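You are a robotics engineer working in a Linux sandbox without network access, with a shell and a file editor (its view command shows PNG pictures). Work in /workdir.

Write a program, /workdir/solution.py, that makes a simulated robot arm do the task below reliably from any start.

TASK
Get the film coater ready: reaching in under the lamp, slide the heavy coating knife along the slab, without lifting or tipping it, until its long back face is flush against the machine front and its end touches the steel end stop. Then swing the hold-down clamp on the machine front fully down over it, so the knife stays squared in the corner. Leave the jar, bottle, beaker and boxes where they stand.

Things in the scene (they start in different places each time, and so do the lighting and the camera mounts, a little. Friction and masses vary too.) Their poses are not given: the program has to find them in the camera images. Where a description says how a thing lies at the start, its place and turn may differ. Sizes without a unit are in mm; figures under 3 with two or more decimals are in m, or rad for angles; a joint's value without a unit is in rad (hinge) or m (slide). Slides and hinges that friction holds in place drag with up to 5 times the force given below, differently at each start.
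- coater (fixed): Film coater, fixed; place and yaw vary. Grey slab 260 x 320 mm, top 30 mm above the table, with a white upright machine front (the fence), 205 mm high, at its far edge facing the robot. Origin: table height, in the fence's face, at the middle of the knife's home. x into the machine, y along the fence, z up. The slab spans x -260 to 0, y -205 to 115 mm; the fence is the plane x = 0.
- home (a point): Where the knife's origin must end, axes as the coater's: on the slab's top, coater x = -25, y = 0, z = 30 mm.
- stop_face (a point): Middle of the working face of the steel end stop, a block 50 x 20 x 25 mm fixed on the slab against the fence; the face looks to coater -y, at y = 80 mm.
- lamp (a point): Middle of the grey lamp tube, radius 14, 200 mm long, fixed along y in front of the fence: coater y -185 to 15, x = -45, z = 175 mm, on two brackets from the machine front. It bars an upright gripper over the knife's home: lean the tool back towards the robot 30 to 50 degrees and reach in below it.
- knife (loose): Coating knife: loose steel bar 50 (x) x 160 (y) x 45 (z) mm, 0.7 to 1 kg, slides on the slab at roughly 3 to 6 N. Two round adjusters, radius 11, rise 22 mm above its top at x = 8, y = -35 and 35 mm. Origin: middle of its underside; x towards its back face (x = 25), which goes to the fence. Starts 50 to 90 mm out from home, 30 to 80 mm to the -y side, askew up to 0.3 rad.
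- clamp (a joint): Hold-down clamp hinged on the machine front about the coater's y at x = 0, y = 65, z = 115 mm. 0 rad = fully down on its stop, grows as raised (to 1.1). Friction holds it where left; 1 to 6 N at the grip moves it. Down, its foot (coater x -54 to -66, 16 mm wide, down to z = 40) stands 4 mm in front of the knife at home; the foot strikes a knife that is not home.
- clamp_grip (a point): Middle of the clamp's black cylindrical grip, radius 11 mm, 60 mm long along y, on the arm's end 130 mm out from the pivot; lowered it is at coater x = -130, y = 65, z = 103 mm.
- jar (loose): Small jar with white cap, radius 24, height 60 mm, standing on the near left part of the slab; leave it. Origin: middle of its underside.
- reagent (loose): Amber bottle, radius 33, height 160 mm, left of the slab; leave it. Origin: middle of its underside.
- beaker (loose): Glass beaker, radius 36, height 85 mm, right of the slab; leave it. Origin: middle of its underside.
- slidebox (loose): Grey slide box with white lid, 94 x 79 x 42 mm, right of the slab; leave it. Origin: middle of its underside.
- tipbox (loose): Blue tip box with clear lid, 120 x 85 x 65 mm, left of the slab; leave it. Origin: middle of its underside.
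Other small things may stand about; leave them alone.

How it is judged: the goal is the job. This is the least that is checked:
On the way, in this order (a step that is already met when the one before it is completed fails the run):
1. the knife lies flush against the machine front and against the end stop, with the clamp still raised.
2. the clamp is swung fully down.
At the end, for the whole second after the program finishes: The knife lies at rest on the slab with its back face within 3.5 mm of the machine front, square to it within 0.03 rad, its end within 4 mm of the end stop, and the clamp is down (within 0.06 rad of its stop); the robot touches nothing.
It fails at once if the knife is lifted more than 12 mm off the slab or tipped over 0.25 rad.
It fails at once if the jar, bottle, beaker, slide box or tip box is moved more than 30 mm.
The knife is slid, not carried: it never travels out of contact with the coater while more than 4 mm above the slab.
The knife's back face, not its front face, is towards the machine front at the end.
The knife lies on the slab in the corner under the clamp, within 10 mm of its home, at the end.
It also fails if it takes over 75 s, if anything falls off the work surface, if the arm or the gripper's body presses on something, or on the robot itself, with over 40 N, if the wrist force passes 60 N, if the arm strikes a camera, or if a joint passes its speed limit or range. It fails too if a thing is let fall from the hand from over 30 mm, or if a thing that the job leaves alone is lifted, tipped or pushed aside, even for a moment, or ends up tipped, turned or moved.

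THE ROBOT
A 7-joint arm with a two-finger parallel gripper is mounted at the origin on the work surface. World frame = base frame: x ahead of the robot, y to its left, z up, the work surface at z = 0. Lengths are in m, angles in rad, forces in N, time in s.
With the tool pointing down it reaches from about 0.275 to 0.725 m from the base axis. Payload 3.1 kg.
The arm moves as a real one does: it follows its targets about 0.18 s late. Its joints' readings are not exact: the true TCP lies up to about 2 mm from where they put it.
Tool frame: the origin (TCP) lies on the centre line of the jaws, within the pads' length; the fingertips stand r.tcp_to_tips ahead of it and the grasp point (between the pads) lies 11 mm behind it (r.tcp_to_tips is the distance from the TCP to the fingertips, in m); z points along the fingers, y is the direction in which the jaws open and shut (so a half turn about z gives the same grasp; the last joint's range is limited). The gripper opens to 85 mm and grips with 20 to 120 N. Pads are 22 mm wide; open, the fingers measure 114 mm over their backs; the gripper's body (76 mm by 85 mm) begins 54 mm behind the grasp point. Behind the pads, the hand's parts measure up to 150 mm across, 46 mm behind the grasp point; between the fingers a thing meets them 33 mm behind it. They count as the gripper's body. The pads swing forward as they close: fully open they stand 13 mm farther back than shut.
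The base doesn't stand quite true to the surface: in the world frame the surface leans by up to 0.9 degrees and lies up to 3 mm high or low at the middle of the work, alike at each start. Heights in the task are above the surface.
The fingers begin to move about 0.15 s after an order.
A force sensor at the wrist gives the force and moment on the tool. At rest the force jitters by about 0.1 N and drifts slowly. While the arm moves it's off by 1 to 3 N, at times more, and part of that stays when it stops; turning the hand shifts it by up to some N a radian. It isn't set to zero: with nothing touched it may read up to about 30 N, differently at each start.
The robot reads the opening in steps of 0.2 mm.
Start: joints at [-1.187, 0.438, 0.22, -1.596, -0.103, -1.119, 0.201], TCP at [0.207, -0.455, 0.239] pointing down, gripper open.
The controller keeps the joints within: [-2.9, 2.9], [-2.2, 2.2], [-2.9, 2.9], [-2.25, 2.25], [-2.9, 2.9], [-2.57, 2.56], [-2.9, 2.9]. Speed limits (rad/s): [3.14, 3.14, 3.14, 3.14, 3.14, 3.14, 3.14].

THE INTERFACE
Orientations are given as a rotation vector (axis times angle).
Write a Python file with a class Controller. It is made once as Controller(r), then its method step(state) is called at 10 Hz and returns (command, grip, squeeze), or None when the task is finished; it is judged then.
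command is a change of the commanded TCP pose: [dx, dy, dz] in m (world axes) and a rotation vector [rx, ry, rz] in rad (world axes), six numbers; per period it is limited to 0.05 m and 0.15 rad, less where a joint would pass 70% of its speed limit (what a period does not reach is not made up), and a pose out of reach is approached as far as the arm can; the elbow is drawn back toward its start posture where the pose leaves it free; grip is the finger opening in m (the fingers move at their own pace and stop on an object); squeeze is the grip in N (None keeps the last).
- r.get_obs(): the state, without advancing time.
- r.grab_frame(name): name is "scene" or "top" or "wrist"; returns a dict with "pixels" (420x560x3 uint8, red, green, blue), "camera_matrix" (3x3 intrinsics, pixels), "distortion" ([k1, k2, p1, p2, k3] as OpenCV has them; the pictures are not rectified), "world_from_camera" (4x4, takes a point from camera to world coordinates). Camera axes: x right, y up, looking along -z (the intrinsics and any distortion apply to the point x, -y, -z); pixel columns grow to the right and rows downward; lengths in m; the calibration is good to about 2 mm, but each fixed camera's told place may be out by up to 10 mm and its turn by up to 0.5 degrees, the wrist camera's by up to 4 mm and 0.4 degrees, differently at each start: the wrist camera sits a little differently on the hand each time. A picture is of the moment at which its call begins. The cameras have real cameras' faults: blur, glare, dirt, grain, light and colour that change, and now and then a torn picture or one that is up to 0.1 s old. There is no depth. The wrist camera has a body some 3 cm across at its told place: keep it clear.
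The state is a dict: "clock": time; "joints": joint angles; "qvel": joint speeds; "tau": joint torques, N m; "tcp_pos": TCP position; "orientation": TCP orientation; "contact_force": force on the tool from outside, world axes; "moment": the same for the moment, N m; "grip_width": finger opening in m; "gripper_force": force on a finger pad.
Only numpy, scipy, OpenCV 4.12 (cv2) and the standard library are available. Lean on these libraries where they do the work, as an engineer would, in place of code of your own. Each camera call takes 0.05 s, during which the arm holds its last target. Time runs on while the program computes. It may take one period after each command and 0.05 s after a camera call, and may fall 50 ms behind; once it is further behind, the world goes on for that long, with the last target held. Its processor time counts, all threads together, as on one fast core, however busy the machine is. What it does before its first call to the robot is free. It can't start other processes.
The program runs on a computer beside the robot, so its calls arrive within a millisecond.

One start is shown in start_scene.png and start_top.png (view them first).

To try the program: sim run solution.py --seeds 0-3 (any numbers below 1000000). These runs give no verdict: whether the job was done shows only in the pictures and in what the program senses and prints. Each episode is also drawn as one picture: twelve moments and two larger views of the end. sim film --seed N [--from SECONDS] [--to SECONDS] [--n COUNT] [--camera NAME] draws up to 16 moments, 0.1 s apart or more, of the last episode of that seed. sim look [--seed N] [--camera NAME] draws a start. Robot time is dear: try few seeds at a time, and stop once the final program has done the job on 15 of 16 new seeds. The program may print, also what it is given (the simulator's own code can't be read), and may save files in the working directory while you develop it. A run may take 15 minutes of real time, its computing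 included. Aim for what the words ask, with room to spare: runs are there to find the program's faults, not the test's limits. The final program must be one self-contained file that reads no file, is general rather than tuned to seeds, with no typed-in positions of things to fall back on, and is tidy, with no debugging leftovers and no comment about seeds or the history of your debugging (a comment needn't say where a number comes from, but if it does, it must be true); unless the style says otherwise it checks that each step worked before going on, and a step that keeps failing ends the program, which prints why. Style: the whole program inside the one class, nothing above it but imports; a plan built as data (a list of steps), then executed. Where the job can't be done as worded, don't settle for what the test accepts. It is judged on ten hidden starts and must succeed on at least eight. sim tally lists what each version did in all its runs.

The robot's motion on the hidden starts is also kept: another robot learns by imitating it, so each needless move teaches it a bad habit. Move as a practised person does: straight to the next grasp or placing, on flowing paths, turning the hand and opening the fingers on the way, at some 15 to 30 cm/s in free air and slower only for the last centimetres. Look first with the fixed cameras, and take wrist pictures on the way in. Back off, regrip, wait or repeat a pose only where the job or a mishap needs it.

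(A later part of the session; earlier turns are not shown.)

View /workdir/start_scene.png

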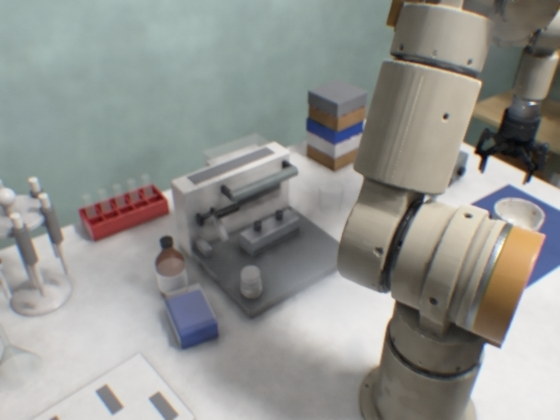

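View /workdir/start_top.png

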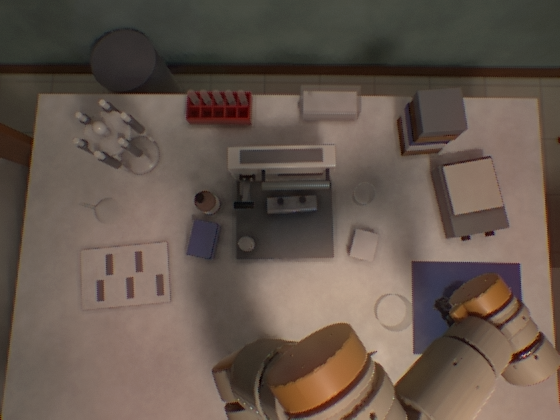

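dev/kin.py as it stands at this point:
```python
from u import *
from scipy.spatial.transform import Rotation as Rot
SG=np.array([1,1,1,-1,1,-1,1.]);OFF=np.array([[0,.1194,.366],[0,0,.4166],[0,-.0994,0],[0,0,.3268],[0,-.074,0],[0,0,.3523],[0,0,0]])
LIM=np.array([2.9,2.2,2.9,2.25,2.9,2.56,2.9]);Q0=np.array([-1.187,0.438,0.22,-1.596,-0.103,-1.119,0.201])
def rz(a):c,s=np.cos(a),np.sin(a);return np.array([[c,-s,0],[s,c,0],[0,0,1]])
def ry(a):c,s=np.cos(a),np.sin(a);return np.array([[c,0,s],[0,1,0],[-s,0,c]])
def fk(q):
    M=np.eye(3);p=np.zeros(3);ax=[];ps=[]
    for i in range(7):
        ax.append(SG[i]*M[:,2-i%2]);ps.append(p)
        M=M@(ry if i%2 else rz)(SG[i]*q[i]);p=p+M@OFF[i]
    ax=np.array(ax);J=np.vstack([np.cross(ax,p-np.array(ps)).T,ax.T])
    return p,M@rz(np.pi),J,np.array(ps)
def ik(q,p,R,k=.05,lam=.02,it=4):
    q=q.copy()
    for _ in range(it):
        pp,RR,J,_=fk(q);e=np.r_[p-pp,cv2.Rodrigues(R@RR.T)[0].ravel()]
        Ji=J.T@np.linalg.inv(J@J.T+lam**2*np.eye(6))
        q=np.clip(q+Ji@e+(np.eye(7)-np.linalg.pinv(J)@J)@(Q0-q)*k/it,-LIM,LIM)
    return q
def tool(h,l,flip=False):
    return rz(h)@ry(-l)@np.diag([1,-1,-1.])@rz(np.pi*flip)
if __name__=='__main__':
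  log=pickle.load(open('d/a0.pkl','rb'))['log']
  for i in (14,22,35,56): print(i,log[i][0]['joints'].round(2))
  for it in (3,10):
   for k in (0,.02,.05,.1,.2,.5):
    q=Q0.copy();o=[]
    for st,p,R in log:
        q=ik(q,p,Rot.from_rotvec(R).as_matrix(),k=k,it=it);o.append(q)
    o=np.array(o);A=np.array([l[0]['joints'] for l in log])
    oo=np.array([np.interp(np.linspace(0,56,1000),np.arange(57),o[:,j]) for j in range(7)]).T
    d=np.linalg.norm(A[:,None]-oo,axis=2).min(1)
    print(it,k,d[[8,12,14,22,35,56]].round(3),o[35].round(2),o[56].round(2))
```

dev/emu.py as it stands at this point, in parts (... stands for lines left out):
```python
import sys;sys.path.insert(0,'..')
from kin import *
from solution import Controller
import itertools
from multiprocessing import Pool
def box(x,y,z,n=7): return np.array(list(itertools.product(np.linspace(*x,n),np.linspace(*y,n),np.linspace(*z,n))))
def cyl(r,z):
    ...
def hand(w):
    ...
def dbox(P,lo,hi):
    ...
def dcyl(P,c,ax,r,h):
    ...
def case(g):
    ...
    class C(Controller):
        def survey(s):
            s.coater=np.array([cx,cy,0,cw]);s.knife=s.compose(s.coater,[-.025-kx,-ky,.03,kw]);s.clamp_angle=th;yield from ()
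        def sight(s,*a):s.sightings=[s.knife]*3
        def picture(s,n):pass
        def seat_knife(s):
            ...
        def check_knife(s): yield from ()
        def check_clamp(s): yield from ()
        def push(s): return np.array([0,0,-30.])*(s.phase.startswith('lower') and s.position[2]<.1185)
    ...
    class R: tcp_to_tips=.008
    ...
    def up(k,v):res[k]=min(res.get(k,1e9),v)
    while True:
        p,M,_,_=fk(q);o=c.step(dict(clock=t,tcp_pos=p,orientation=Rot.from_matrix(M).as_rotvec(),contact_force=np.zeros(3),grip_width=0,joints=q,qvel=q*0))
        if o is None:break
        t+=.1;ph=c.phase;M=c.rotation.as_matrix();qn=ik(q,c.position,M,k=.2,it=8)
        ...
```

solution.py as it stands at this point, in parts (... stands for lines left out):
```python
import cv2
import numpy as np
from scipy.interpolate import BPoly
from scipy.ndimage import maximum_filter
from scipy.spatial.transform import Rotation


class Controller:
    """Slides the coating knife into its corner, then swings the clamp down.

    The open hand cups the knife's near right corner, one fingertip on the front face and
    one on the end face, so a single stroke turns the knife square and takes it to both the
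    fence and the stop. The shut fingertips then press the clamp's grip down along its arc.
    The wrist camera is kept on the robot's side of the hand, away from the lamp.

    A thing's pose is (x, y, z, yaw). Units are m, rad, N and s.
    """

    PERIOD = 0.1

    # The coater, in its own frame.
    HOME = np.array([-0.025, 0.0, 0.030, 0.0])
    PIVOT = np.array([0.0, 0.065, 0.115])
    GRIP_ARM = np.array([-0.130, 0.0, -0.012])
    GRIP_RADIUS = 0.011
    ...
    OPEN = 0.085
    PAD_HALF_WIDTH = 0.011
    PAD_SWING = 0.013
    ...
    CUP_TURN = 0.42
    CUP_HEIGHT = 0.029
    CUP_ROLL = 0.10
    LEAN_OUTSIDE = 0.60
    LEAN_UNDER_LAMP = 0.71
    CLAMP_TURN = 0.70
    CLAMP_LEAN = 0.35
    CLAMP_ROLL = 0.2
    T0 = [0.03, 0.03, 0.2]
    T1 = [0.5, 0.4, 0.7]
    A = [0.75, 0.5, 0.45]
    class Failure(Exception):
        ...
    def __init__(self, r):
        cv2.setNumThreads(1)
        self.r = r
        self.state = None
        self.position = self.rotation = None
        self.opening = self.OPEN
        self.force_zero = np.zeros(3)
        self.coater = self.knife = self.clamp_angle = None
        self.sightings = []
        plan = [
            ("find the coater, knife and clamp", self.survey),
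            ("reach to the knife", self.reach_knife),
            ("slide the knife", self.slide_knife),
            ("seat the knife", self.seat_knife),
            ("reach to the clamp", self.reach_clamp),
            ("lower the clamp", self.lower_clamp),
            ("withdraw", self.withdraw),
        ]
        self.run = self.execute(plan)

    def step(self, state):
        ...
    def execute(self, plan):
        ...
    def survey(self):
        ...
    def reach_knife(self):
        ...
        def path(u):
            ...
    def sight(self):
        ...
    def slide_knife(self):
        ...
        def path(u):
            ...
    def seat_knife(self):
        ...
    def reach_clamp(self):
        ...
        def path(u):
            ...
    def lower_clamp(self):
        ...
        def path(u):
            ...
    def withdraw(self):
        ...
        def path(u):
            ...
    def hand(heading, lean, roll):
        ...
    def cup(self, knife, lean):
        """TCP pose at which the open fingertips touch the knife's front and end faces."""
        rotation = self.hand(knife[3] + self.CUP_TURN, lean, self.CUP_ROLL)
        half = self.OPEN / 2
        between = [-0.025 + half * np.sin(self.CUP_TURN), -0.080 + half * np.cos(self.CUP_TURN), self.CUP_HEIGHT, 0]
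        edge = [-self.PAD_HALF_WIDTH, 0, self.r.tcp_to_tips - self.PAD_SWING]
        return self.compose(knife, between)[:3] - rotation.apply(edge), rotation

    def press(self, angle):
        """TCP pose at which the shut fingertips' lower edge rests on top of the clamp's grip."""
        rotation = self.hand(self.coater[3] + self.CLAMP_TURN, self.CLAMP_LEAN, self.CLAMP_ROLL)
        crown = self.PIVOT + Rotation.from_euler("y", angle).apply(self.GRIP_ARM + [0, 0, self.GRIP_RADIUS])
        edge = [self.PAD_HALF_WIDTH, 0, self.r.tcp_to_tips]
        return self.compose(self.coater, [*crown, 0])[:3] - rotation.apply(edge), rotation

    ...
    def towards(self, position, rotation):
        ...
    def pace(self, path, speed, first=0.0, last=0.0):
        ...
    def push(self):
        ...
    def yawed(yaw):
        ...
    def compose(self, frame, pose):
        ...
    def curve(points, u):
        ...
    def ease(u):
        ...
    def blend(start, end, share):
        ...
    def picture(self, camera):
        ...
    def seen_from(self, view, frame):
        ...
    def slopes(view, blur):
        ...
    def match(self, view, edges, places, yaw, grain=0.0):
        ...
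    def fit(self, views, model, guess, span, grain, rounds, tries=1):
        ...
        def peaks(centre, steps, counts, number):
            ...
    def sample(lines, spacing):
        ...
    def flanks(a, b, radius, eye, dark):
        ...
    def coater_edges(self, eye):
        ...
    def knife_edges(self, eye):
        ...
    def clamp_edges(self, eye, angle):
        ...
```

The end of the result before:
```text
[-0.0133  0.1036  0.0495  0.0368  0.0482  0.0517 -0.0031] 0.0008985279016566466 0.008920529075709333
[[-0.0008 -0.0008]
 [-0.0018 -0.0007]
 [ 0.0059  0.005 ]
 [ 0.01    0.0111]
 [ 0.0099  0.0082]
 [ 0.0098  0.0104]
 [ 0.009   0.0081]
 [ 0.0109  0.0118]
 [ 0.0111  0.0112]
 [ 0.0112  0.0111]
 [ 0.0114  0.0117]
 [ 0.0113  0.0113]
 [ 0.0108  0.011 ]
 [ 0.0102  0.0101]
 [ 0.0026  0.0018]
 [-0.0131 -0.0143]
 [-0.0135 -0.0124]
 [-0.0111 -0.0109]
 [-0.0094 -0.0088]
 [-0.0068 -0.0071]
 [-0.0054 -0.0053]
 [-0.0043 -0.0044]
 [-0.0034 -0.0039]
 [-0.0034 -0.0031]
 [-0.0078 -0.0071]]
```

```bash
cd /workdir; python3 - <<'E'
import re
k=open('dev/kin.py').read()
a=k.index("def ik");b=k.index("def tool")
k=k[:a]+'''def ik(q,p,R,k=.05,lam=.02,it=4):
    J=fk(q)[2];q=q+(np.eye(7)-np.linalg.pinv(J)@J)@((Q0-q)*[0,1,1,1,1,1,0])*.05
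    for _ in range(30):
        pp,RR,J,_=fk(q);e=np.r_[p-pp,cv2.Rodrigues(R@RR.T)[0].ravel()]
        if abs(e).max()<2e-5:break
        q=np.clip(q+J.T@np.linalg.solve(J@J.T+lam**2*np.eye(6),e),-LIM,LIM)
    return q
'''+k[b:]
open('dev/kin.py','w').write(k)
E
cd dev; python3 - <<'E'
from kin import *
log=pickle.load(open('d/s0.pkl','rb'))['log']
t=np.array([l[0]['clock'] for l in log]);P=np.array([l[1] for l in log]);M=np.array([l[0]['tcp_pos'] for l in log])
idx=list(range(2,30))+list(range(83,106))
for lags in ([.18],[.1,.26],[.1,.15,.29],[.11,.16,.33],[.08,.14,.29],[.2],[.16]):
    E=np.mean([[np.interp(t-l,t[1:],P[:-1,j]) for j in range(3)] for l in lags],0).T
    r=(M-E)[idx]*1e3;print(lags,r.mean(0),r.std(0),abs(r).max(0))
    if lags==[.1,.26]:print(r.round(0).T)
E
cat > ../solution.py <<'E'
import cv2
import numpy as np
from scipy.interpolate import BPoly
from scipy.ndimage import maximum_filter
from scipy.spatial.transform import Rotation


class Controller:
    """Slides the coating knife into its corner, then swings the clamp down.

    The open hand cups the knife's near right corner, one fingertip on the front face and
    one on the end face, so a single stroke turns the knife square and takes it to both the
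    fence and the stop. The shut fingertips then press the clamp's grip down along its arc.
    The wrist camera is kept on the robot's side of the hand, away from the lamp.

    A thing's pose is (x, y, z, yaw). Units are m, rad, N and s; edge models are drawn in mm.
    """

    PERIOD = 0.1
    ATTEMPTS = 3

    # The coater, in its own frame.
    HOME = np.array([-0.025, 0.0, 0.030, 0.0])
    PIVOT = np.array([0.0, 0.065, 0.115])
    GRIP_ARM = np.array([-0.130, 0.0, -0.012])
    GRIP_RADIUS = 0.011
    SURFACE_PLAY = 0.003

    # The hand.
    OPEN = 0.085
    SQUEEZE = 60.0
    PAD_HALF_WIDTH = 0.011
    PAD_SWING = 0.013

    # How the hand meets the knife and the clamp. Turning and rolling it to the left
    # also keeps the wrist bent, clear of its singularity.
    CUP_TURN = 0.42
    CUP_ROLL = 0.10
    CUP_HEIGHT = 0.028
    CUP_STANDOFF = np.array([-0.014, -0.010, 0.0, 0.0])
    LEAN_OUTSIDE = 0.58
    LEAN_UNDER_LAMP = 0.70
    CLAMP_TURN = 0.70
    CLAMP_ROLL = 0.20
    CLAMP_LEAN = 0.35
    CLAMP_LEAD = 0.12

    # Speeds, forces and the least edge match that counts as seeing a thing.
    FREE_SPEED = 0.28
    WORK_SPEED = 0.10
    CREEP_SPEED = 0.008
    SEAT_FORCE = 11.0
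    FORCE_LIMIT = 42.0
    GOOD_MATCH = 0.5

    class Failure(Exception):
        """A step did not work; the message says why."""

    def __init__(self, r):
        cv2.setNumThreads(1)
        self.r = r
        self.state = None
        self.position = self.rotation = None  # the TCP pose last aimed at
        self.sent = None                      # the position that the commands add up to
        self.drift = np.zeros(3)              # how far the TCP settles from that position
        self.history = []
        self.opening = self.OPEN
        self.force_zero = np.zeros(3)
        self.coater = self.knife = self.clamp_angle = None
        self.sightings = []

        # Each step: its name, its actions, and the actions that prepare another attempt.
        plan = [
            ("find the coater, knife and clamp", [self.survey], [self.settle]),
            ("slide the knife home", [self.reach_knife, self.slide_knife, self.seat_knife], [self.review_knife]),
            ("swing the clamp down", [self.reach_clamp, self.lower_clamp], [self.review_clamp]),
            ("clear the clamp", [self.withdraw, self.check_clear], []),
        ]
        self.commands = self.execute(plan)

    def step(self, state):
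        self.state = state
        if self.position is None:
            self.position = self.sent = np.array(state["tcp_pos"])
            self.rotation = Rotation.from_rotvec(state["orientation"])
        self.history.append(np.r_[state["clock"], self.sent, state["contact_force"]])
        command = next(self.commands, None)
        return None if command is None else (command, self.opening, self.SQUEEZE)

    def execute(self, plan):
        """Runs the plan. Actions that move the arm yield one command per period."""
        for name, actions, recovery in plan:
            for attempt in range(self.ATTEMPTS):
                try:
                    for action in (recovery if attempt else []) + actions:
                        yield from action() or ()
                    break
                except self.Failure as reason:
                    print(f"Attempt {attempt + 1} to {name} failed: {reason}.")
            else:
                print(f"Stopped: could not {name}.")
                return
        print("The knife is in its corner and the clamp is down.")

    # ---- Looking

    def survey(self):
        """Finds the coater in each fixed camera, then the knife and the clamp on the coater."""
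        views, poses = [], []
        centre, span, grain = [0.64, 0, 0, 0], [0.11, 0.18, 0, 0.3], 0.008
        for camera in ("top", "scene"):
            view = self.picture(camera)
            pose, score = self.fit([view], self.coater_edges, centre, span, grain, rounds=4, tries=8)
            print("coater", camera, pose, score)  #DBG
            if score > self.GOOD_MATCH:
                views.append(self.seen_from(view, pose))
                poses.append(pose)
                centre, span, grain = pose, [0.05, 0.05, 0, 0.04], 0.005
        if not views:
            raise self.Failure("neither fixed camera shows the coater")
        knife, score = self.fit(views, self.knife_edges, self.HOME - [0.07, 0.055, 0, 0],
                                [0.032, 0.036, 0, 0.4], 0.004, rounds=3, tries=3)
        if score < self.GOOD_MATCH:
            raise self.Failure("the knife is not seen on the slab")
        self.coater = np.mean(poses, axis=0)
        self.knife = self.compose(self.coater, knife)
        self.find_clamp(views)
        print("knife", knife, score, self.knife)  #DBG
        self.dbg = views, knife, []  #DBG

    def find_clamp(self, views):
        """Measures the clamp's angle in views given in the coater's frame."""
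        angles = np.arange(0.0, 1.15, 0.025)
        scores = [np.mean([self.match(view, self.clamp_edges(view["eye"], angle), np.zeros((1, 3)), 0.0, 0.002)
                           for view in views]) for angle in angles]
        print("clamp", angles[np.argmax(scores)], max(scores))  #DBG
        if max(scores) < self.GOOD_MATCH / 2:
            raise self.Failure("the clamp is not seen")
        self.clamp_angle = angles[np.argmax(scores)]

    def find_knife(self, reach, turn):
        """The knife's pose in a wrist picture, sought near its last pose; None if not seen."""
        view = self.picture("wrist")
        knife, _ = self.fit([view], self.knife_edges, self.knife, [reach, reach, 0, turn], 0.003, rounds=1)
        knife, score = self.fit([view], self.knife_edges, knife, [0.003, 0.003, 0.006, 0.03], 0.0015, rounds=2)
        print("sight", knife, score)  #DBG
        if score < self.GOOD_MATCH:
            return None
        # Range is the least certain part, so slide along the line of sight onto the slab.
        sight = view["eye"] - knife[:3] - [0, 0, self.CUP_HEIGHT]
        height = knife[2] - self.HOME[2]
        knife[:3] += sight / sight[2] * (np.clip(height, -self.SURFACE_PLAY, self.SURFACE_PLAY) - height)
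        return knife

    def correct_by_wrist(self):
        """Shifts the knife, and the coater with it, to where the wrist camera sees the knife."""
        knife = self.find_knife(0.021, 0.07)
        if knife is not None:
            self.sightings.append(knife)
            knife = np.median(self.sightings[-3:], axis=0)
            self.coater = self.coater + (knife - self.knife) * [1, 1, 1, 0]
            self.knife = knife

    # ---- The knife

    def reach_knife(self):
        """Swoops down beside the knife's corner, taking wrist pictures once the hand has turned."""
        start, attitude = self.position, self.rotation
        aim = self.knife.copy()
        scale = min(1.0, np.linalg.norm(aim[:3] - start) / 0.35)
        swoop = scale * np.array([(-0.10, -0.10, 0.19), (-0.08, -0.05, 0.11), (-0.025, -0.015, 0.012), (0, 0, 0)])

        def path(u):
            end, rotation = self.cup(self.compose(aim, self.CUP_STANDOFF), self.LEAN_OUTSIDE)
            position = self.curve([start, *(end + self.yawed(aim[3]).apply(swoop))], u)
            return position, self.blend(attitude, rotation, self.ease(u / np.array([0.5, 0.45, 0.5])))

        self.sightings = []
        looks = [0.085, 0.06, 0.04, 0.025]
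        for u, left in self.pace(path, self.FREE_SPEED, last=0.06, braking=0.7):
            if looks and left < looks[0]:
                looks.pop(0)
                self.correct_by_wrist()
            aim += 0.5 * (self.knife - aim)
            yield self.towards(*path(u), free=True)
            if not looks and not self.sightings:
                raise self.Failure("the wrist camera does not show the knife")
        self.tare()

    def slide_knife(self):
        """Closes in on the corner and steers the knife to just short of its home."""
        start = self.compose(self.knife, self.CUP_STANDOFF)
        end = self.compose(self.coater, self.HOME - [0.005, 0.007, 0, 0])
        room = min(1.0, np.linalg.norm((end - self.knife)[:2]) / 0.04)
        cupped = self.compose(self.knife, room * np.array([0.008, 0.012, 0, 0]))

        def path(u):
            pose = self.curve([start, cupped, cupped, end], u)
            pose[3] = start[3] + (end[3] - start[3]) * self.ease((u - 0.3) / 0.7)
            return self.cup(pose, self.LEAN_OUTSIDE + (self.LEAN_UNDER_LAMP - self.LEAN_OUTSIDE) * self.ease(u))

        for u, _ in self.pace(path, self.WORK_SPEED, first=0.06, last=self.CREEP_SPEED, braking=0.3):
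            if np.linalg.norm(self.push()[:2]) > 1.5 * self.SEAT_FORCE:
                break
            yield self.towards(*path(u))

    def seat_knife(self):
        """Presses the knife to the fence, then to the stop, and checks where that happened."""
        yield from self.feel_for("fence", axis=0)
        yield from self.feel_for("end stop", axis=1)
        expected, _ = self.cup(self.compose(self.coater, self.HOME), self.LEAN_UNDER_LAMP)
        miss = (self.state["tcp_pos"] - expected)[:2]
        print("miss", 1000 * self.yawed(-self.coater[3]).apply(self.state["tcp_pos"] - expected), self.push(), 1000 * self.drift)  #DBG
        if np.linalg.norm(miss) > 0.013:
            raise self.Failure(f"the knife stuck {1000 * np.linalg.norm(miss):.0f} mm from its home")
        self.coater[:2] += miss  # touch places the corner better than the cameras do

    def feel_for(self, name, axis):
        """Creeps along a coater axis until the resistance is more than friction can explain."""
        for _ in range(45):
            push = self.push()
            load = max(push[1 - axis], 0) + max(-push[2], 0)
            needed = self.SEAT_FORCE + 0.5 * load
            if push[axis] > needed:
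                return
            if np.linalg.norm(push) > self.FORCE_LIMIT:
                break
            speed = 0.0005 * ([5.0, 5.0, 0.0] - push)
            speed[axis] = 0.0008 * (min(needed + 5, 25) - push[axis])
            move = np.clip(speed, -self.CREEP_SPEED, self.CREEP_SPEED) * self.PERIOD
            yield self.towards(self.position + self.yawed(self.coater[3]).apply(move), self.rotation)
        raise self.Failure(f"the knife did not come to rest against the {name}")

    def review_knife(self):
        """Backs off and finds the knife anew."""
        yield from self.shift([-0.07, -0.03, 0.05])
        yield from self.settle()
        knife = self.find_knife(0.09, 0.4)
        if knife is None:
            raise self.Failure("the wrist camera does not show the knife")
        self.knife = knife

    # ---- The clamp

    def reach_clamp(self):
        """Backs out from under the lamp and arcs over the clamp's grip, shutting the fingers."""
        start, attitude = self.position, self.rotation
        axes = self.yawed(self.coater[3])
        end, rotation = self.press(self.clamp_angle + self.CLAMP_LEAD)
        above, _ = self.press(self.clamp_angle + 2 * self.CLAMP_LEAD)
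        points = [start, *(start + axes.apply([(-0.06, -0.03, 0.03), (-0.10, -0.02, 0.10)])),
                  *(above + axes.apply([(-0.08, -0.09, 0.03), (-0.01, -0.01, 0.04)])), end]

        def path(u):
            shares = self.ease((u - np.array([0.05, 0.05, 0.12])) / [0.6, 0.5, 0.6])
            return self.curve(points, u), self.blend(attitude, rotation, shares)

        for u, _ in self.pace(path, self.FREE_SPEED, last=0.06):
            if u > 0.25:
                self.opening = 0.0
            yield self.towards(*path(u), free=u > 0.25)
        self.tare()

    def lower_clamp(self):
        """Follows the grip's arc down, then creeps until the stop resists more than the hinge did."""
        top, angle = self.clamp_angle + self.CLAMP_LEAD, 0.03
        radius = np.linalg.norm(self.GRIP_ARM)

        def path(u):
            return self.press(top + (angle - top) * u)

        downward = []
        for u, _ in self.pace(path, self.WORK_SPEED, first=0.06, last=self.CREEP_SPEED, braking=0.25):
            if np.linalg.norm(self.push()) > self.FORCE_LIMIT:
                raise self.Failure("the clamp jammed on its way down")
            downward.append(-self.push()[2])
            yield self.towards(*path(u))
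        stopped = min(np.median(downward[-6:]) + 5, self.FORCE_LIMIT)
        while -self.push()[2] < stopped:
            angle -= self.CREEP_SPEED * self.PERIOD / radius
            if angle < -0.13:
                raise self.Failure("the clamp's stop was not felt")
            yield self.towards(*self.press(angle))
        height = self.state["tcp_pos"][2] - self.press(0.0)[0][2]
        print("stop", height, angle, stopped - 5, self.push())  #DBG
        if height > 0.05 * radius:
            raise self.Failure(f"the clamp stopped {1000 * height:.0f} mm short")

    def review_clamp(self):
        """Lifts the hand and measures the clamp's angle anew."""
        yield from self.shift([-0.04, -0.03, 0.07])
        yield from self.settle()
        self.find_clamp([self.seen_from(self.picture("wrist"), self.coater)])

    def withdraw(self):
        yield from self.shift([-0.01, -0.01, 0.04])
        yield from self.settle()

    def check_clear(self):
        if np.linalg.norm(self.push()) > 6:
            raise self.Failure("the hand still touches something")

    # ---- Hand poses

    @staticmethod
    def hand(heading, roll, lean):
        """The hand leaning away from a heading, with its camera trailing."""
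        return Rotation.from_euler("ZXY", [heading, roll, np.pi - lean])

    def cup(self, knife, lean):
        """TCP pose at which the open fingertips touch the knife's front and end faces."""
        rotation = self.hand(knife[3] + self.CUP_TURN, self.CUP_ROLL, lean)
        x, y = [-0.025, -0.080] + self.OPEN / 2 * np.array([np.sin(self.CUP_TURN), np.cos(self.CUP_TURN)])
        edge = [-self.PAD_HALF_WIDTH, 0, self.r.tcp_to_tips - self.PAD_SWING]
        return self.compose(knife, [x, y, self.CUP_HEIGHT, 0])[:3] - rotation.apply(edge), rotation

    def press(self, angle):
        """TCP pose at which the shut fingertips' lower edge rests on top of the clamp's grip."""
        rotation = self.hand(self.coater[3] + self.CLAMP_TURN, self.CLAMP_ROLL, self.CLAMP_LEAN)
        crown = self.PIVOT + Rotation.from_euler("y", angle).apply(self.GRIP_ARM + [0, 0, self.GRIP_RADIUS])
        edge = [self.PAD_HALF_WIDTH, 0, self.r.tcp_to_tips]
        return self.compose(self.coater, [*crown, 0])[:3] - rotation.apply(edge), rotation

    # ---- Motion and force

    def towards(self, position, rotation, free=False):
        """The command for a TCP pose. In free air it also learns what the arm fails to follow."""
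        if free:
            clocks, *sent = np.array(self.history[-6:])[:, :4].T
            lagged = [np.interp(clocks[-1] - np.array([0.10, 0.26]), clocks, s).mean() for s in sent]
            self.drift = self.drift + 0.2 * (self.state["tcp_pos"] - lagged - self.drift)
        command = np.r_[position - self.drift - self.sent, (rotation * self.rotation.inv()).as_rotvec()]
        self.position, self.rotation, self.sent = position, rotation, position - self.drift
        return command

    def pace(self, path, speed, first=0.0, last=0.0, braking=0.1):
        """Times a path over u = 0..1, yielding u and the distance left for each period.

        The speed runs from `first` up to `speed` and down to `last`, with `braking` as the
        time constant of the final approach.
        """
        acceleration, turn_rate = 0.7, 1.3
        us = np.linspace(0, 1, 61)
        points, rotations = zip(*map(path, us))
        rotations = Rotation.concatenate(rotations)
        lengths = np.linalg.norm(np.diff(points, axis=0), axis=1)
        turns = (rotations[1:] * rotations[:-1].inv()).magnitude()
        gone = np.r_[0, np.cumsum(lengths)]
        left = gone[-1] - gone
        ramps = np.sqrt(np.minimum(first**2 + 2 * acceleration * gone, last**2 + acceleration * left))
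        speeds = np.minimum(ramps, np.minimum(speed, last + left / braking))
        times = np.r_[0, np.cumsum(np.maximum(2 * lengths / (speeds[1:] + speeds[:-1]), turns / turn_rate))]
        tick, t = times[-1] / np.ceil(times[-1] / self.PERIOD), 0.0
        while t < times[-1] - 1e-9:
            t += tick
            yield np.interp(t, times, us), np.interp(t, times, left)

    def shift(self, offset):
        """Moves straight by an offset in the coater's axes."""
        start, rotation, offset = self.position, self.rotation, self.yawed(self.coater[3]).apply(offset)

        def path(u):
            return start + u * offset, rotation

        for u, _ in self.pace(path, self.FREE_SPEED, last=0.02):
            yield self.towards(*path(u))

    def settle(self):
        """Lets the arm catch up with its target."""
        for _ in range(3):
            yield np.zeros(6)

    def tare(self):
        self.force_zero = np.median(np.array(self.history[-4:])[:, 4:], axis=0)

    def push(self):
        """The force that the hand exerts, in the coater's axes."""
        return self.yawed(-self.coater[3]).apply(self.force_zero - self.state["contact_force"])

    # ---- Geometry

    @staticmethod
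    def yawed(yaw):
        return Rotation.from_rotvec([0, 0, yaw])

    def compose(self, frame, pose):
        """Takes a pose given in a frame to the frame's own coordinates."""
        return frame + np.r_[self.yawed(frame[3]).apply(pose[:3]), pose[3]]

    @staticmethod
    def curve(points, u):
        """A point on the Bezier curve with these control points."""
        return BPoly(np.array(points)[:, None], [0, 1])(u)

    @staticmethod
    def ease(u):
        u = np.clip(u, 0, 1)
        return u * u * (3 - 2 * u)

    @staticmethod
    def blend(start, end, shares):
        """An orientation part way to another, with a share each for heading, roll and lean."""
        start, end = np.unwrap([start.as_euler("ZXY"), end.as_euler("ZXY")], axis=0)
        return Rotation.from_euler("ZXY", start + (end - start) * shares)

    # ---- Matching edge models to pictures

    def picture(self, camera):
        """A view: the rectified grey image, the camera's place and its projection matrix."""
        frame = self.r.grab_frame(camera)
        lens, place = frame["camera_matrix"], frame["world_from_camera"]
        grey = np.sqrt(cv2.cvtColor(frame["pixels"], cv2.COLOR_RGB2GRAY).astype(np.float32) + 4)
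        maps = cv2.initUndistortRectifyMap(lens, frame["distortion"], None, lens, grey.shape[::-1], cv2.CV_32FC1)
        return {"image": cv2.remap(grey, *maps, cv2.INTER_LINEAR, borderMode=cv2.BORDER_REPLICATE),
                "eye": place[:3, 3], "project": lens @ (place[:3, :3] * [1, -1, -1]).T, "slopes": {}}

    def seen_from(self, view, frame):
        """The same view, with the camera placed in a thing's frame."""
        axes = self.yawed(frame[3]).as_matrix()
        return dict(view, eye=(view["eye"] - frame[:3]) @ axes, project=view["project"] @ axes)

    @staticmethod
    def slopes(view, blur):
        """The image's gradient, scaled by the local contrast so that lighting matters little."""
        if blur not in view["slopes"]:
            smooth = cv2.GaussianBlur(view["image"], None, blur)
            gx, gy = (cv2.Sobel(smooth, cv2.CV_32F, *order, scale=blur / 8) for order in ((1, 0), (0, 1)))
            contrast = np.sqrt(cv2.GaussianBlur(gx * gx + gy * gy, None, 3 * blur) + 0.15**2)
            view["slopes"][blur] = cv2.merge([gx / contrast, gy / contrast])
        return view["slopes"][blur]

    def match(self, view, edges, places, yaw, grain):
        """How well the edges lie on the image's edges, for each of several places at one yaw."""
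        points, tangents, sided = edges
        project = view["project"] @ self.yawed(yaw).as_matrix()
        model = (points @ project.T).astype(np.float32)
        shifts = ((places - view["eye"]) @ view["project"].T).astype(np.float32)
        middle = model + shifts.mean(axis=0)
        along = tangents @ project.T
        along = along[:, :2] - along[:, 2:] * middle[:, :2] / middle[:, 2:]
        tx, ty = (along / np.linalg.norm(along, axis=1, keepdims=True)).astype(np.float32).T
        focal = np.sqrt(abs(np.linalg.det(project)))
        blur = max(1.0, round(1.2 * grain * focal / np.median(middle[:, 2])) / 2)
        u, v, depth = (shifts[:, None, i] + model[:, i] for i in range(3))
        gx, gy = cv2.split(cv2.remap(self.slopes(view, blur), u / depth, v / depth, cv2.INTER_LINEAR))
        across = gy * tx - gx * ty
        return (np.where(sided, across, abs(across)) - 0.5 * abs(gx * tx + gy * ty)).mean(axis=1)

    def fit(self, views, model, centre, span, grain, rounds, tries=1):
        """The best pose and its match within centre +- span, on a grid that halves each round.

        The `tries` best peaks of the first round go on to the second.
        """
        centre = np.array(centre, float)
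        edges = [model(self.seen_from(view, centre)["eye"]) for view in views]
        points = edges[0][0]
        coarse = grain * np.array([1, 1, 1, 1 / np.linalg.norm(points[:, :2], axis=1).max()])
        sight = views[0]["eye"] - self.compose(centre, [*points.mean(axis=0), 0])[:3]

        def peaks(around, steps, counts, number):
            *axes, yaws = (c + s * np.arange(-n, n + 1) for c, s, n in zip(around, steps, counts))
            grid = np.stack(np.meshgrid(*axes, yaws, indexing="ij"), axis=-1)
            grid[..., :2] += (grid[..., 2:3] - around[2]) * sight[:2] / sight[2]  # height varies along the sight line
            places = grid[..., 0, :3].reshape(-1, 3)
            scores = np.mean([[self.match(view, e, places, yaw, steps[0]) for yaw in yaws]
                              for view, e in zip(views, edges)], axis=0).T.reshape(grid.shape[:-1])
            peak = scores == maximum_filter(scores, 3)
            best = np.argsort(-scores[peak])[:number]
            return list(zip(grid[peak][best], scores[peak][best]))

        found = peaks(centre, coarse, np.ceil(span / coarse), tries)
        for level in range(1, rounds):
            finer = [peaks(pose, coarse / 2**level, 2 * np.sign(span), 1)[0] for pose, _ in found]
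            found = [max(finer, key=lambda item: item[1])]
        return found[0]

    @staticmethod
    def sample(lines, spacing):
        """Points, tangents and sidedness along polylines; a sided line is darker on its left.

        Short segments are sampled more densely, so that long ones do not outvote them.
        """
        points, tangents, sided = [], [], []
        for corners, dark_left in lines:
            corners = np.array(corners, float)
            for a, b in zip(corners, corners[1:]):
                n = max(1, round((np.linalg.norm(b - a) / spacing) ** 0.6))
                points += [a + (b - a) * (i + 0.5) / n for i in range(n)]
                tangents += [b - a] * n
                sided += [dark_left] * n
        return np.array(points) / 1000, np.array(tangents), np.array(sided)

    @staticmethod
    def flanks(a, b, radius, eye, dark):
        """The two straight outlines of a cylinder from a to b."""
        a, b = np.array(a, float), np.array(b, float)
        side = np.cross(b - a, 1000 * eye - a)
        side *= radius / np.linalg.norm(side)
        return [([a + side, b + side], dark), ([b - side, a - side], dark)]

    def coater_edges(self, eye):
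        slab = [(0, 115, 30), (-260, 115, 30), (-260, -205, 30), (0, -205, 30)]
        fence_foot = [(0, -205, 30), (0, 45, 30)]
        housing = [(0, -205, 30), (0, -205, 205), (70, -205, 205), (70, 115, 205), (0, 115, 205), (0, -205, 205)]
        front_panel = [(0, -30, 130), (0, -30, 100), (0, -170, 100), (0, -170, 130)]
        top_panel = [(15, 75, 205), (15, -165, 205), (55, -165, 205), (55, 75, 205), (15, 75, 205)]
        lamp = self.flanks((-45, -185, 175), (-45, 15, 175), 14, eye, False)
        return self.sample([(slab, False), (fence_foot, True), (housing, False),
                            (front_panel, True), (top_panel, True), *lamp], 5)

    def knife_edges(self, eye):
        top = [(-25, 80, 45), (-25, -80, 45), (25, -80, 45), (25, 80, 45), (-25, 80, 45)]
        front = [(-25, 80, 45), (-25, 80, 0), (-25, -80, 0), (-25, -80, 45)]
        slot = [(-25, 75, 10), (-25, 75, 7), (-25, -75, 7), (-25, -75, 10), (-25, 75, 10)]
        lines = [(top, False), (front, False), (slot, True)]
        if abs(eye[1]) > 0.080:
            end = 80 * np.sign(eye[1])
            lines.append(([(-25, end, 0), (25, end, 0), (25, end, 45)], False))
        arc = np.arctan2(eye[1], eye[0]) + np.linspace(-np.pi / 2, np.pi / 2, 9)
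        near_rim = 11 * np.c_[np.cos(arc), np.sin(arc), np.zeros_like(arc)]
        for y in (-35, 35):
            lines += [((8, y, 45) + near_rim, True), ((8, y, 67) - near_rim, True)]
            lines += self.flanks((8, y, 45), (8, y, 67), 11, eye, True)
        return self.sample(lines, 2)

    def clamp_edges(self, eye, angle):
        swing = Rotation.from_euler("y", angle)
        grip = 1000 * (self.PIVOT + swing.apply(self.GRIP_ARM))
        (one, _), (other, _) = self.flanks(grip - [0, 30, 0], grip + [0, 30, 0], 11, eye, True)
        foot = 1000 * self.PIVOT + swing.apply([(-66, -8, -20), (-66, -8, -75), (-66, 8, -75), (-66, 8, -20)])
        return self.sample([([*one, *other, one[0]], True), (foot, False)], 1)
E
sed -i 's/s.run.gi_yieldfrom/s.commands.gi_yieldfrom/' wrap.txt
python3 - <<'E'
e=open('emu.py').read()
e=e.replace("def sight(s,*a)","def correct_by_wrist(s,*a)").replace("s.phase.startswith('lower') and s.position[2]<.1185","s.opening==0 and s.position[2]<.1235 and s.low").replace("ph=c.phase","ph=c.commands.gi_yieldfrom.__name__;c.low=ph=='lower_clamp'")
e=e.replace("        def picture(s,n):pass","        def picture(s,n):pass\n        def towards(s,p,r,free=False):return super().towards(p,r)")
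open('emu.py','w').write(e)
E
OMP_NUM_THREADS=1 python3 emu.py | grep -v "The knife"
```

```text
[0.18] [ 0.7378 -2.5051  2.7703] [1.9584 1.8501 1.6386] [5.4049 6.7431 8.4247]
[0.1, 0.26] [ 0.7496 -2.5511  2.7741] [1.9149 1.8181 1.4316] [5.4049 6.6594 7.358 ]
[[-5. -2.  0.  1.  3.  2.  2.  2.  2.  2.  2.  2.  2.  2.  2.  2.  2.  3.  2.  2.  3.  2.  4.  4.  1.  2.  2. -0.  2.  1.  1.  1.  0.  0.  0.  0. -3. -2. -2.
  -1. -0. -0. -0. -0.  1. -0. -1. -2. -3. -2.  2.]
 [-6. -4. -2. -3. -4. -2. -2. -2. -2. -2. -2. -2. -2. -2.  2.  1.  0. -1. -2. -0. -2.  1. -1. -1. -4. -5. -4. -2. -0. -0. -3. -4. -3. -3. -4. -4. -0.  1. -3.
  -4. -3. -3. -3. -3. -3. -5. -5. -4. -5. -5. -7.]
 [ 1.  2.  2.  2.  2.  2.  4.  4.  4.  4.  3.  3.  2.  1.  1.  2.  4.  3. -0.  1.  2.  2.  3.  6.  7.  7.  5.  2.  1.  2.  3.  3.  3.  3.  3.  3.  2.  2.  2.
   3.  2.  1.  1.  2.  5.  4.  3.  3.  2.  2.  4.]]
[0.1, 0.15, 0.29] [ 0.7393 -2.5535  2.8077] [1.916  1.8088 1.4948] [5.4049 6.6594 7.7136]
[0.11, 0.16, 0.33] [ 2.0123 -0.9788  2.9185] [3.1605 2.325  2.0427] [6.6175 6.0976 7.096 ]
[0.08, 0.14, 0.29] [ 0.0903 -3.3682  2.7894] [1.7882 1.8569 1.9925] [5.9555 6.7765 8.421 ]
[0.2] [ 2.0569 -0.8769  2.8101] [3.2728 2.3993 2.2378] [8.1092 6.5242 8.6972]
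[0.16] [-0.5813 -4.1334  2.7305] [1.9549 2.0719 2.8796] [ 5.4049  8.1371 10.86  ]
stop -0.0016724762623687162 -0.01289456463462028 0.0 [  0.   0. -30.]
stop -0.0016731626241733855 -0.01289456463462028 0.0 [  0.   0. -30.]
stop -0.001673518890085074 -0.01289456463462028 0.0 [  0.   0. -30.]
stop -0.0016732145276599497 -0.01289456463462028 0.0 [  0.   0. -30.]
stop -0.0016730091224086419 -0.01289456463462028 0.0 [  0.   0. -30.]
stop -0.001673361164660797 -0.01289456463462028 0.0 [  0.   0. -30.]
stop -0.001673614475815488 -0.01289456463462028 0.0 [  0.   0. -30.]
stop -0.0016734053632498358 -0.01289456463462028 0.0 [  0.   0. -30.]
stop -0.001673267971851522 -0.01289456463462028 0.0 [  0.   0. -30.]
stop -0.0016734667505049206 -0.01289456463462028 0.0 [  0.   0. -30.]
stop -0.0016733490831196407 -0.01289456463462028 0.0 [  0.   0. -30.]
stop -0.0016735465617788159 -0.01289456463462028 0.0 [  0.   0. -30.]
stop -0.001673398296460571 -0.01289456463462028 0.0 [  0.   0. -30.]
stop -0.001672770616371222 -0.01289456463462028 0.0 [  0.   0. -30.]
stop -0.0016730891411458892 -0.01289456463462028 0.0 [  0.   0. -30.]
stop -0.0016731990727584245 -0.01289456463462028 0.0 [  0.   0. -30.]
stop -0.001672853417439668 -0.01289456463462028 0.0 [  0.   0. -30.]
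stop -0.0016734471857216549 -0.01289456463462028 0.0 [  0.   0. -30.]
stop -0.0016734594865216446 -0.01289456463462028 0.0 [  0.   0. -30.]
stop -0.0016730276801177335 -0.01289456463462028 0.0 [  0.   0. -30.]
stop -0.0016731583110501103 -0.01289456463462028 0.0 [  0.   0. -30.]
stop -0.0016722127343384852 -0.01289456463462028 0.0 [  0.   0. -30.]
stop -0.001673072998195968 -0.01289456463462028 0.0 [  0.   0. -30.]
stop -0.0016734667714126406 -0.01289456463462028 0.0 [  0.   0. -30.]
stop -0.00167289140915583 -0.01289456463462028 0.0 [  0.   0. -30.]
stop -0.0016730127501428105 -0.01289456463462028 0.0 [  0.   0. -30.]
stop -0.0016733774257377543 -0.01289456463462028 0.0 [  0.   0. -30.]
stop -0.0016727156549449784 -0.01289456463462028 0.0 [  0.   0. -30.]
stop -0.0016733385562800185 -0.01289456463462028 0.0 [  0.   0. -30.]
stop -0.0016732539926456735 -0.01289456463462028 0.0 [  0.   0. -30.]
stop -0.0016736159259709005 -0.01289456463462028 0.0 [  0.   0. -30.]
stop -0.0016726731699346353 -0.01289456463462028 0.0 [  0.   0. -30.]
stop -0.0016730129833998075 -0.01289456463462028 0.0 [  0.   0. -30.]
stop -0.0016734877339317777 -0.01289456463462028 0.0 [  0.   0. -30.]
stop -0.0016722537716785113 -0.01289456463462028 0.0 [  0.   0. -30.]
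stop -0.0016735589259547212 -0.01289456463462028 0.0 [  0.   0. -30.]
stop -0.0016722538504204687 -0.01289456463462028 0.0 [  0.   0. -30.]
stop -0.0016732725440958274 -0.01289456463462028 0.0 [  0.   0. -30.]
stop -0.0016730269807418152 -0.01289456463462028 0.0 [  0.   0. -30.]
stop -0.0016729238965055293 -0.01289456463462028 0.0 [  0.   0. -30.]
stop -0.0016732989484677385 -0.01289456463462028 0.0 [  0.   0. -30.]
stop -0.0016735734438185768 -0.01289456463462028 0.0 [  0.   0. -30.]
stop -0.0016730163502335638 -0.01289456463462028 0.0 [  0.   0. -30.]
stop -0.0016732512402047595 -0.01289456463462028 0.0 [  0.   0. -30.]
stop -0.0016735260320085155 -0.01289456463462028 0.0 [  0.   0. -30.]
stop -0.001673561312246552 -0.01289456463462028 0.0 [  0.   0. -30.]
stop -0.001672736163796762 -0.01289456463462028 0.0 [  0.   0. -30.]
stop -0.0016733179318467184 -0.01289456463462028 0.0 [  0.   0. -30.]
stop -0.0016726427961080148 -0.01289456463462028 0.0 [  0.   0. -30.]
stop -0.001672788944910908 -0.01289456463462028 0.0 [  0.   0. -30.]
stop -0.0016730456439404962 -0.01289456463462028 0.0 [  0.   0. -30.]
stop -0.001673700787159338 -0.01289456463462028 0.0 [  0.   0. -30.]
stop -0.001672208738152714 -0.01289456463462028 0.0 [  0.   0. -30.]
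stop -0.0016731930522910221 -0.01289456463462028 0.0 [  0.   0. -30.]
stop -0.0016732000617430964 -0.01289456463462028 0.0 [  0.   0. -30.]
stop -0.0016733821556207396 -0.01289456463462028 0.0 [  0.   0. -30.]
stop -0.0016734689841562678 -0.01289456463462028 0.0 [  0.   0. -30.]
stop -0.0016733853195343151 -0.01289456463462028 0.0 [  0.   0. -30.]
stop -0.001672852033248351 -0.01289456463462028 0.0 [  0.   0. -30.]
stop -0.001672619617892529 -0.01289456463462028 0.0 [  0.   0. -30.]
stop -0.001672769246823358 -0.01289456463462028 0.0 [  0.   0. -30.]
stop -0.0016725040977118577 -0.01289456463462028 0.0 [  0.   0. -30.]
stop -0.0016731013651162252 -0.01289456463462028 0.0 [  0.   0. -30.]
stop -0.001673201275847025 -0.01289456463462028 0.0 [  0.   0. -30.]
stop -0.0016731734290652556 -0.01289456463462028 0.0 [  0.   0. -30.]
stop -0.0016724586360928884 -0.01289456463462028 0.0 [  0.   0. -30.]
stop -0.0016736978668009939 -0.01289456463462028 0.0 [  0.   0. -30.]
stop -0.001673519478122415 -0.01289456463462028 0.0 [  0.   0. -30.]
stop -0.0016730322821629229 -0.01289456463462028 0.0 [  0.   0. -30.]
stop -0.0016728236263428564 -0.01289456463462028 0.0 [  0.   0. -30.]
stop -0.0016736765332508452 -0.01289456463462028 0.0 [  0.   0. -30.]
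stop -0.0016728868360104676 -0.01289456463462028 0.0 [  0.   0. -30.]
stop -0.0016728860227271936 -0.01289456463462028 0.0 [  0.   0. -30.]
stop -0.0016733709818582965 -0.01289456463462028 0.0 [  0.   0. -30.]
stop -0.0016733912968810438 -0.01289456463462028 0.0 [  0.   0. -30.]
stop -0.0016729778282092156 -0.01289456463462028 0.0 [  0.   0. -30.]
stop -0.0016733859946807539 -0.01289456463462028 0.0 [  0.   0. -30.]
stop -0.001673164608766431 -0.01289456463462028 0.0 [  0.   0. -30.]
stop -0.0016726866200855173 -0.01289456463462028 0.0 [  0.   0. -30.]
stop -0.0016733936082010958 -0.01289456463462028 0.0 [  0.   0. -30.]
stop -0.0016732522280192286 -0.01289456463462028 0.0 [  0.   0. -30.]
stop -0.001673502433472196 -0.01289456463462028 0.0 [  0.   0. -30.]
stop -0.0016735656736001359 -0.01289456463462028 0.0 [  0.   0. -30.]
stop -0.0016726867274502177 -0.01289456463462028 0.0 [  0.   0. -30.]
stop -0.0016733855255595675 -0.01289456463462028 0.0 [  0.   0. -30.]
stop -0.0016730815841684843 -0.01289456463462028 0.0 [  0.   0. -30.]
stop -0.0016732713553461176 -0.01289456463462028 0.0 [  0.   0. -30.]
stop -0.0016734183355461563 -0.01289456463462028 0.0 [  0.   0. -30.]
stop -0.0016728950540066678 -0.01289456463462028 0.0 [  0.   0. -30.]
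stop -0.0016733443666268055 -0.01289456463462028 0.0 [  0.   0. -30.]
stop -0.0016732381178584388 -0.01289456463462028 0.0 [  0.   0. -30.]
stop -0.001673356614956767 -0.01289456463462028 0.0 [  0.   0. -30.]
stop -0.0016729077621382982 -0.01289456463462028 0.0 [  0.   0. -30.]
stop -0.0016734447101368066 -0.01289456463462028 0.0 [  0.   0. -30.]
stop -0.0016736012806491396 -0.01289456463462028 0.0 [  0.   0. -30.]
stop -0.0016724120500747897 -0.01289456463462028 0.0 [  0.   0. -30.]
stop -0.0016736776102595219 -0.01289456463462028 0.0 [  0.   0. -30.]
stop -0.0016727032230389183 -0.01289456463462028 0.0 [  0.   0. -30.]
stop -0.0016733991066089082 -0.01289456463462028 0.0 [  0.   0. -30.]
stop -0.0016731990962992604 -0.01289456463462028 0.0 [  0.   0. -30.]
stop -0.0016725871075495002 -0.01289456463462028 0.0 [  0.   0. -30.]
stop -0.0016732665521416723 -0.01289456463462028 0.0 [  0.   0. -30.]
stop -0.0016735812703697062 -0.01289456463462028 0.0 [  0.   0. -30.]
stop -0.0016728904868979488 -0.01289456463462028 0.0 [  0.   0. -30.]
stop -0.0016731074519556466 -0.01289456463462028 0.0 [  0.   0. -30.]
stop -0.0016729508585600072 -0.01289456463462028 0.0 [  0.   0. -30.]
stop -0.001673603810756319 -0.01289456463462028 0.0 [  0.   0. -30.]
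stop -0.001673452921406804 -0.01289456463462028 0.0 [  0.   0. -30.]
stop -0.0016734595407606745 -0.01289456463462028 0.0 [  0.   0. -30.]
stop -0.001673463861372959 -0.01289456463462028 0.0 [  0.   0. -30.]
stop -0.0016730789797389511 -0.01289456463462028 0.0 [  0.   0. -30.]
stop -0.001673507580196465 -0.01289456463462028 0.0 [  0.   0. -30.]
stop -0.0016736576890298838 -0.01289456463462028 0.0 [  0.   0. -30.]
stop -0.0016732214994337746 -0.01289456463462028 0.0 [  0.   0. -30.]
stop -0.0016731753851588482 -0.01289456463462028 0.0 [  0.   0. -30.]
stop -0.0016731323126624176 -0.01289456463462028 0.0 [  0.   0. -30.]
stop -0.0016733543442256915 -0.01289456463462028 0.0 [  0.   0. -30.]
stop -0.0016734323755180358 -0.01289456463462028 0.0 [  0.   0. -30.]
stop -0.0016727875820500004 -0.01289456463462028 0.0 [  0.   0. -30.]
stop -0.0016730155689707038 -0.01289456463462028 0.0 [  0.   0. -30.]
stop -0.0016732742590424288 -0.01289456463462028 0.0 [  0.   0. -30.]
stop -0.001673630704403628 -0.01289456463462028 0.0 [  0.   0. -30.]
stop -0.0016730927836172138 -0.01289456463462028 0.0 [  0.   0. -30.]
stop -0.0016737856655094918 -0.01289456463462028 0.0 [  0.   0. -30.]
stop -0.0016735320843944135 -0.01289456463462028 0.0 [  0.   0. -30.]
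stop -0.0016733429548725642 -0.01289456463462028 0.0 [  0.   0. -30.]
stop -0.0016735791321881022 -0.01289456463462028 0.0 [  0.   0. -30.]
stop -0.00167253246636484 -0.01289456463462028 0.0 [  0.   0. -30.]
stop -0.0016735167531022332 -0.01289456463462028 0.0 [  0.   0. -30.]
stop -0.0016732536907734241 -0.01289456463462028 0.0 [  0.   0. -30.]
stop -0.0016736641241119066 -0.01289456463462028 0.0 [  0.   0. -30.]
stop -0.0016735392602819088 -0.01289456463462028 0.0 [  0.   0. -30.]
stop -0.001672886515151989 -0.01289456463462028 0.0 [  0.   0. -30.]
stop -0.001673212173158356 -0.01289456463462028 0.0 [  0.   0. -30.]
stop -0.0016730243153782465 -0.01289456463462028 0.0 [  0.   0. -30.]
stop -0.0016734961054270525 -0.01289456463462028 0.0 [  0.   0. -30.]
stop -0.0016734022432175477 -0.01289456463462028 0.0 [  0.   0. -30.]
stop -0.0016732962829858478 -0.01289456463462028 0.0 [  0.   0. -30.]
stop -0.0016726354201591076 -0.01289456463462028 0.0 [  0.   0. -30.]
stop -0.0016733145920670989 -0.01289456463462028 0.0 [  0.   0. -30.]
stop -0.0016736670144228416 -0.01289456463462028 0.0 [  0.   0. -30.]
stop -0.0016727999906131774 -0.01289456463462028 0.0 [  0.   0. -30.]
stop -0.0016736708791243726 -0.01289456463462028 0.0 [  0.   0. -30.]
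stop -0.0016732937472643816 -0.01289456463462028 0.0 [  0.   0. -30.]
stop -0.0016732940732611112 -0.01289456463462028 0.0 [  0.   0. -30.]
stop -0.0016729714779233906 -0.01289456463462028 0.0 [  0.   0. -30.]
stop -0.0016732698136428248 -0.01289456463462028 0.0 [  0.   0. -30.]
stop -0.0016730745523049206 -0.01289456463462028 0.0 [  0.   0. -30.]
stop -0.0016732619455644693 -0.01289456463462028 0.0 [  0.   0. -30.]
stop -0.00167366632508531 -0.01289456463462028 0.0 [  0.   0. -30.]
stop -0.0016731109628558283 -0.01289456463462028 0.0 [  0.   0. -30.]
stop -0.0016737169242813377 -0.01289456463462028 0.0 [  0.   0. -30.]
stop -0.0016736263118976025 -0.01289456463462028 0.0 [  0.   0. -30.]
stop -0.00167345299045768 -0.01289456463462028 0.0 [  0.   0. -30.]
stop -0.001672784158902152 -0.01289456463462028 0.0 [  0.   0. -30.]
stop -0.0016731363185703008 -0.01289456463462028 0.0 [  0.   0. -30.]
stop -0.0016725934797854058 -0.01289456463462028 0.0 [  0.   0. -30.]
stop -0.001673287636817622 -0.01289456463462028 0.0 [  0.   0. -30.]
stop -0.0016721995514414612 -0.01289456463462028 0.0 [  0.   0. -30.]
stop -0.0016733902235944176 -0.01289456463462028 0.0 [  0.   0. -30.]
('reach_knife', '-dq*100') -29.7 p5 -18.6 med -13.2 (0.621, 0.067, -0.153, 0.065, 0.054, -0.17, 0.778)
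('reach_knife', 'lim*100') 0.0 p5 3.5 med 30.6 (0.636, 0.09, -0.096, 0.07, 0.031, -0.202, 1.042)
('reach_knife', '-err') -12.4 p5 -0.0 med -0.0 (0.621, 0.067, -0.153, 0.065, 0.054, -0.17, 0.778)
('reach_knife', '-q6*100') 7.8 p5 18.8 med 36.7 (0.699, 0.063, -0.005, 0.067, 0.074, -0.248, 0.954)
('reach_knife', 'fing-slab') 11.0 p5 11.0 med 11.0 (0.644, 0.055, 0.068, 0.087, 0.036, 0.137, 1.064)
('reach_knife', 'fing-right') 20.7 p5 24.8 med 47.3 (0.606, 0.012, -0.102, 0.089, 0.075, 0.276, 0.902)
('reach_knife', 'fing-knife') 9.8 p5 9.8 med 9.8 (0.672, 0.07, 0.154, 0.084, 0.051, 0.288, 1.087)
('reach_knife', 'knuck-right') 5.2 p5 9.7 med 31.9 (0.63, 0.071, -0.105, 0.073, 0.078, 0.13, 1.09)
('reach_knife', 'cam-right') 4.3 p5 12.1 med 49.1 (0.606, 0.012, -0.102, 0.089, 0.075, 0.276, 0.902)
('slide_knife', '-dq*100') -43.8 p5 -17.2 med -6.3 (0.632, 0.061, -0.154, 0.055, 0.043, 0.222, 0.761)
('slide_knife', 'lim*100') 14.4 p5 17.4 med 31.0 (0.606, 0.012, -0.102, 0.089, 0.075, 0.276, 0.902)
('slide_knife', '-err') -0.0 p5 -0.0 med -0.0 (0.645, 0.03, -0.121, 0.087, 0.064, 0.194, 1.048)
('slide_knife', '-q6*100') -18.6 p5 2.3 med 23.8 (0.668, 0.057, -0.108, 0.078, 0.048, 0.249, 0.976)
('slide_knife', 'fing-fence') 17.4 p5 17.4 med 17.4 (0.645, 0.03, -0.121, 0.087, 0.064, 0.194, 1.048)
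('slide_knife', 'fing-slab') 8.9 p5 8.9 med 8.9 (0.7, 0.091, -0.013, 0.08, 0.055, 0.018, 0.993)
('slide_knife', 'knuck-right') 16.5 p5 21.5 med 44.0 (0.63, 0.071, -0.105, 0.073, 0.078, 0.13, 1.09)
('slide_knife', 'body-lamp') 17.2 p5 17.2 med 17.2 (0.688, 0.038, -0.001, 0.057, 0.064, -0.109, 0.955)
('slide_knife', 'cam-right') 7.2 p5 20.7 med 59.3 (0.606, 0.012, -0.102, 0.089, 0.075, 0.276, 0.902)
('seat_knife', '-dq*100') -4.1 p5 -3.0 med -1.9 (0.686, 0.069, -0.117, 0.085, 0.056, 0.146, 0.734)
('seat_knife', '-err') -0.0 p5 -0.0 med -0.0 (0.625, 0.074, 0.032, 0.056, 0.048, 0.215, 0.834)
('seat_knife', '-q6*100') -13.1 p5 3.7 med 29.8 (0.668, 0.057, -0.108, 0.078, 0.048, 0.249, 0.976)
('seat_knife', 'fing-fence') 12.4 p5 12.4 med 12.4 (0.656, 0.005, 0.138, 0.052, 0.067, 0.069, 0.614)
('seat_knife', 'fing-slab') 8.9 p5 8.9 med 8.9 (0.7, 0.091, -0.013, 0.08, 0.055, 0.018, 0.993)
('seat_knife', 'knuck-fence') 20.8 p5 20.8 med 20.8 (0.686, 0.041, -0.072, 0.08, 0.052, 0.29, 0.814)
('seat_knife', 'body-lamp') 13.2 p5 13.2 med 13.2 (0.66, -0.019, 0.055, 0.058, 0.077, -0.081, 0.653)
('reach_clamp', '-dq*100') -40.5 p5 -30.7 med -15.7 (0.632, 0.061, -0.154, 0.055, 0.043, 0.222, 0.761)
('reach_clamp', 'lim*100') 10.4 p5 19.2 med 34.3 (0.659, 0.089, -0.036, 0.057, 0.074, 0.237, 0.624)
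('reach_clamp', '-err') -0.0 p5 -0.0 med -0.0 (0.614, -0.029, 0.097, 0.084, 0.049, 0.189, 0.739)
('reach_clamp', '-q6*100') -15.9 p5 2.1 med 30.4 (0.668, 0.057, -0.108, 0.078, 0.048, 0.249, 0.976)
('reach_clamp', 'fing-lamp') 8.1 p5 8.6 med 19.4 (0.65, -0.015, 0.075, 0.084, 0.046, -0.207, 1.096)
('reach_clamp', 'fing-fence') 15.9 p5 15.9 med 16.0 (0.66, 0.097, 0.108, 0.081, 0.074, 0.079, 0.778)
('reach_clamp', 'fing-slab') 10.7 p5 10.8 med 10.8 (0.66, 0.097, 0.108, 0.081, 0.074, 0.079, 0.778)
('reach_clamp', 'fing-clamp') 5.7 p5 5.8 med 6.9 (0.666, 0.034, -0.136, 0.06, 0.059, -0.063, 1.096)
('reach_clamp', 'fing-knife') 1.5 p5 1.5 med 1.6 (0.66, 0.097, 0.108, 0.081, 0.074, 0.079, 0.778)
('reach_clamp', 'knuck-lamp') 12.5 p5 12.7 med 18.4 (0.65, -0.015, 0.075, 0.084, 0.046, -0.207, 1.096)
('reach_clamp', 'knuck-knife') 15.5 p5 15.5 med 15.6 (0.621, 0.067, -0.153, 0.065, 0.054, -0.17, 0.778)
('reach_clamp', 'body-lamp') 14.9 p5 14.9 med 15.0 (0.66, 0.097, 0.108, 0.081, 0.074, 0.079, 0.778)
('lower_clamp', '-dq*100') -4.3 p5 -4.1 med -3.3 (0.689, 0.017, -0.05, 0.09, 0.046, -0.19, 1.04)
('lower_clamp', 'lim*100') 21.0 p5 29.1 med 42.6 (0.668, 0.057, -0.108, 0.078, 0.048, 0.249, 0.976)
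('lower_clamp', '-err') -0.0 p5 -0.0 med -0.0 (0.683, 0.001, 0.106, 0.05, 0.048, -0.253, 0.926)
('lower_clamp', 'knuck-lamp') 16.0 p5 16.0 med 16.0 (0.669, 0.042, 0.06, 0.073, 0.036, 0.102, 0.603)
('withdraw', '-dq*100') -2.8 p5 -2.8 med -2.5 (0.608, -0.039, 0.087, 0.051, 0.058, -0.185, 0.983)
('withdraw', '-err') -0.0 p5 -0.0 med -0.0 (0.606, 0.012, -0.102, 0.089, 0.075, 0.276, 0.902)
('withdraw', 'knuck-lamp') 17.8 p5 17.8 med 17.8 (0.679, 0.078, -0.059, 0.07, 0.06, 0.133, 0.674)
('all', '-t') -10.3 p5 -10.1 med -9.6 (0.651, 0.098, -0.101, 0.089, 0.07, -0.011, 1.007)
```

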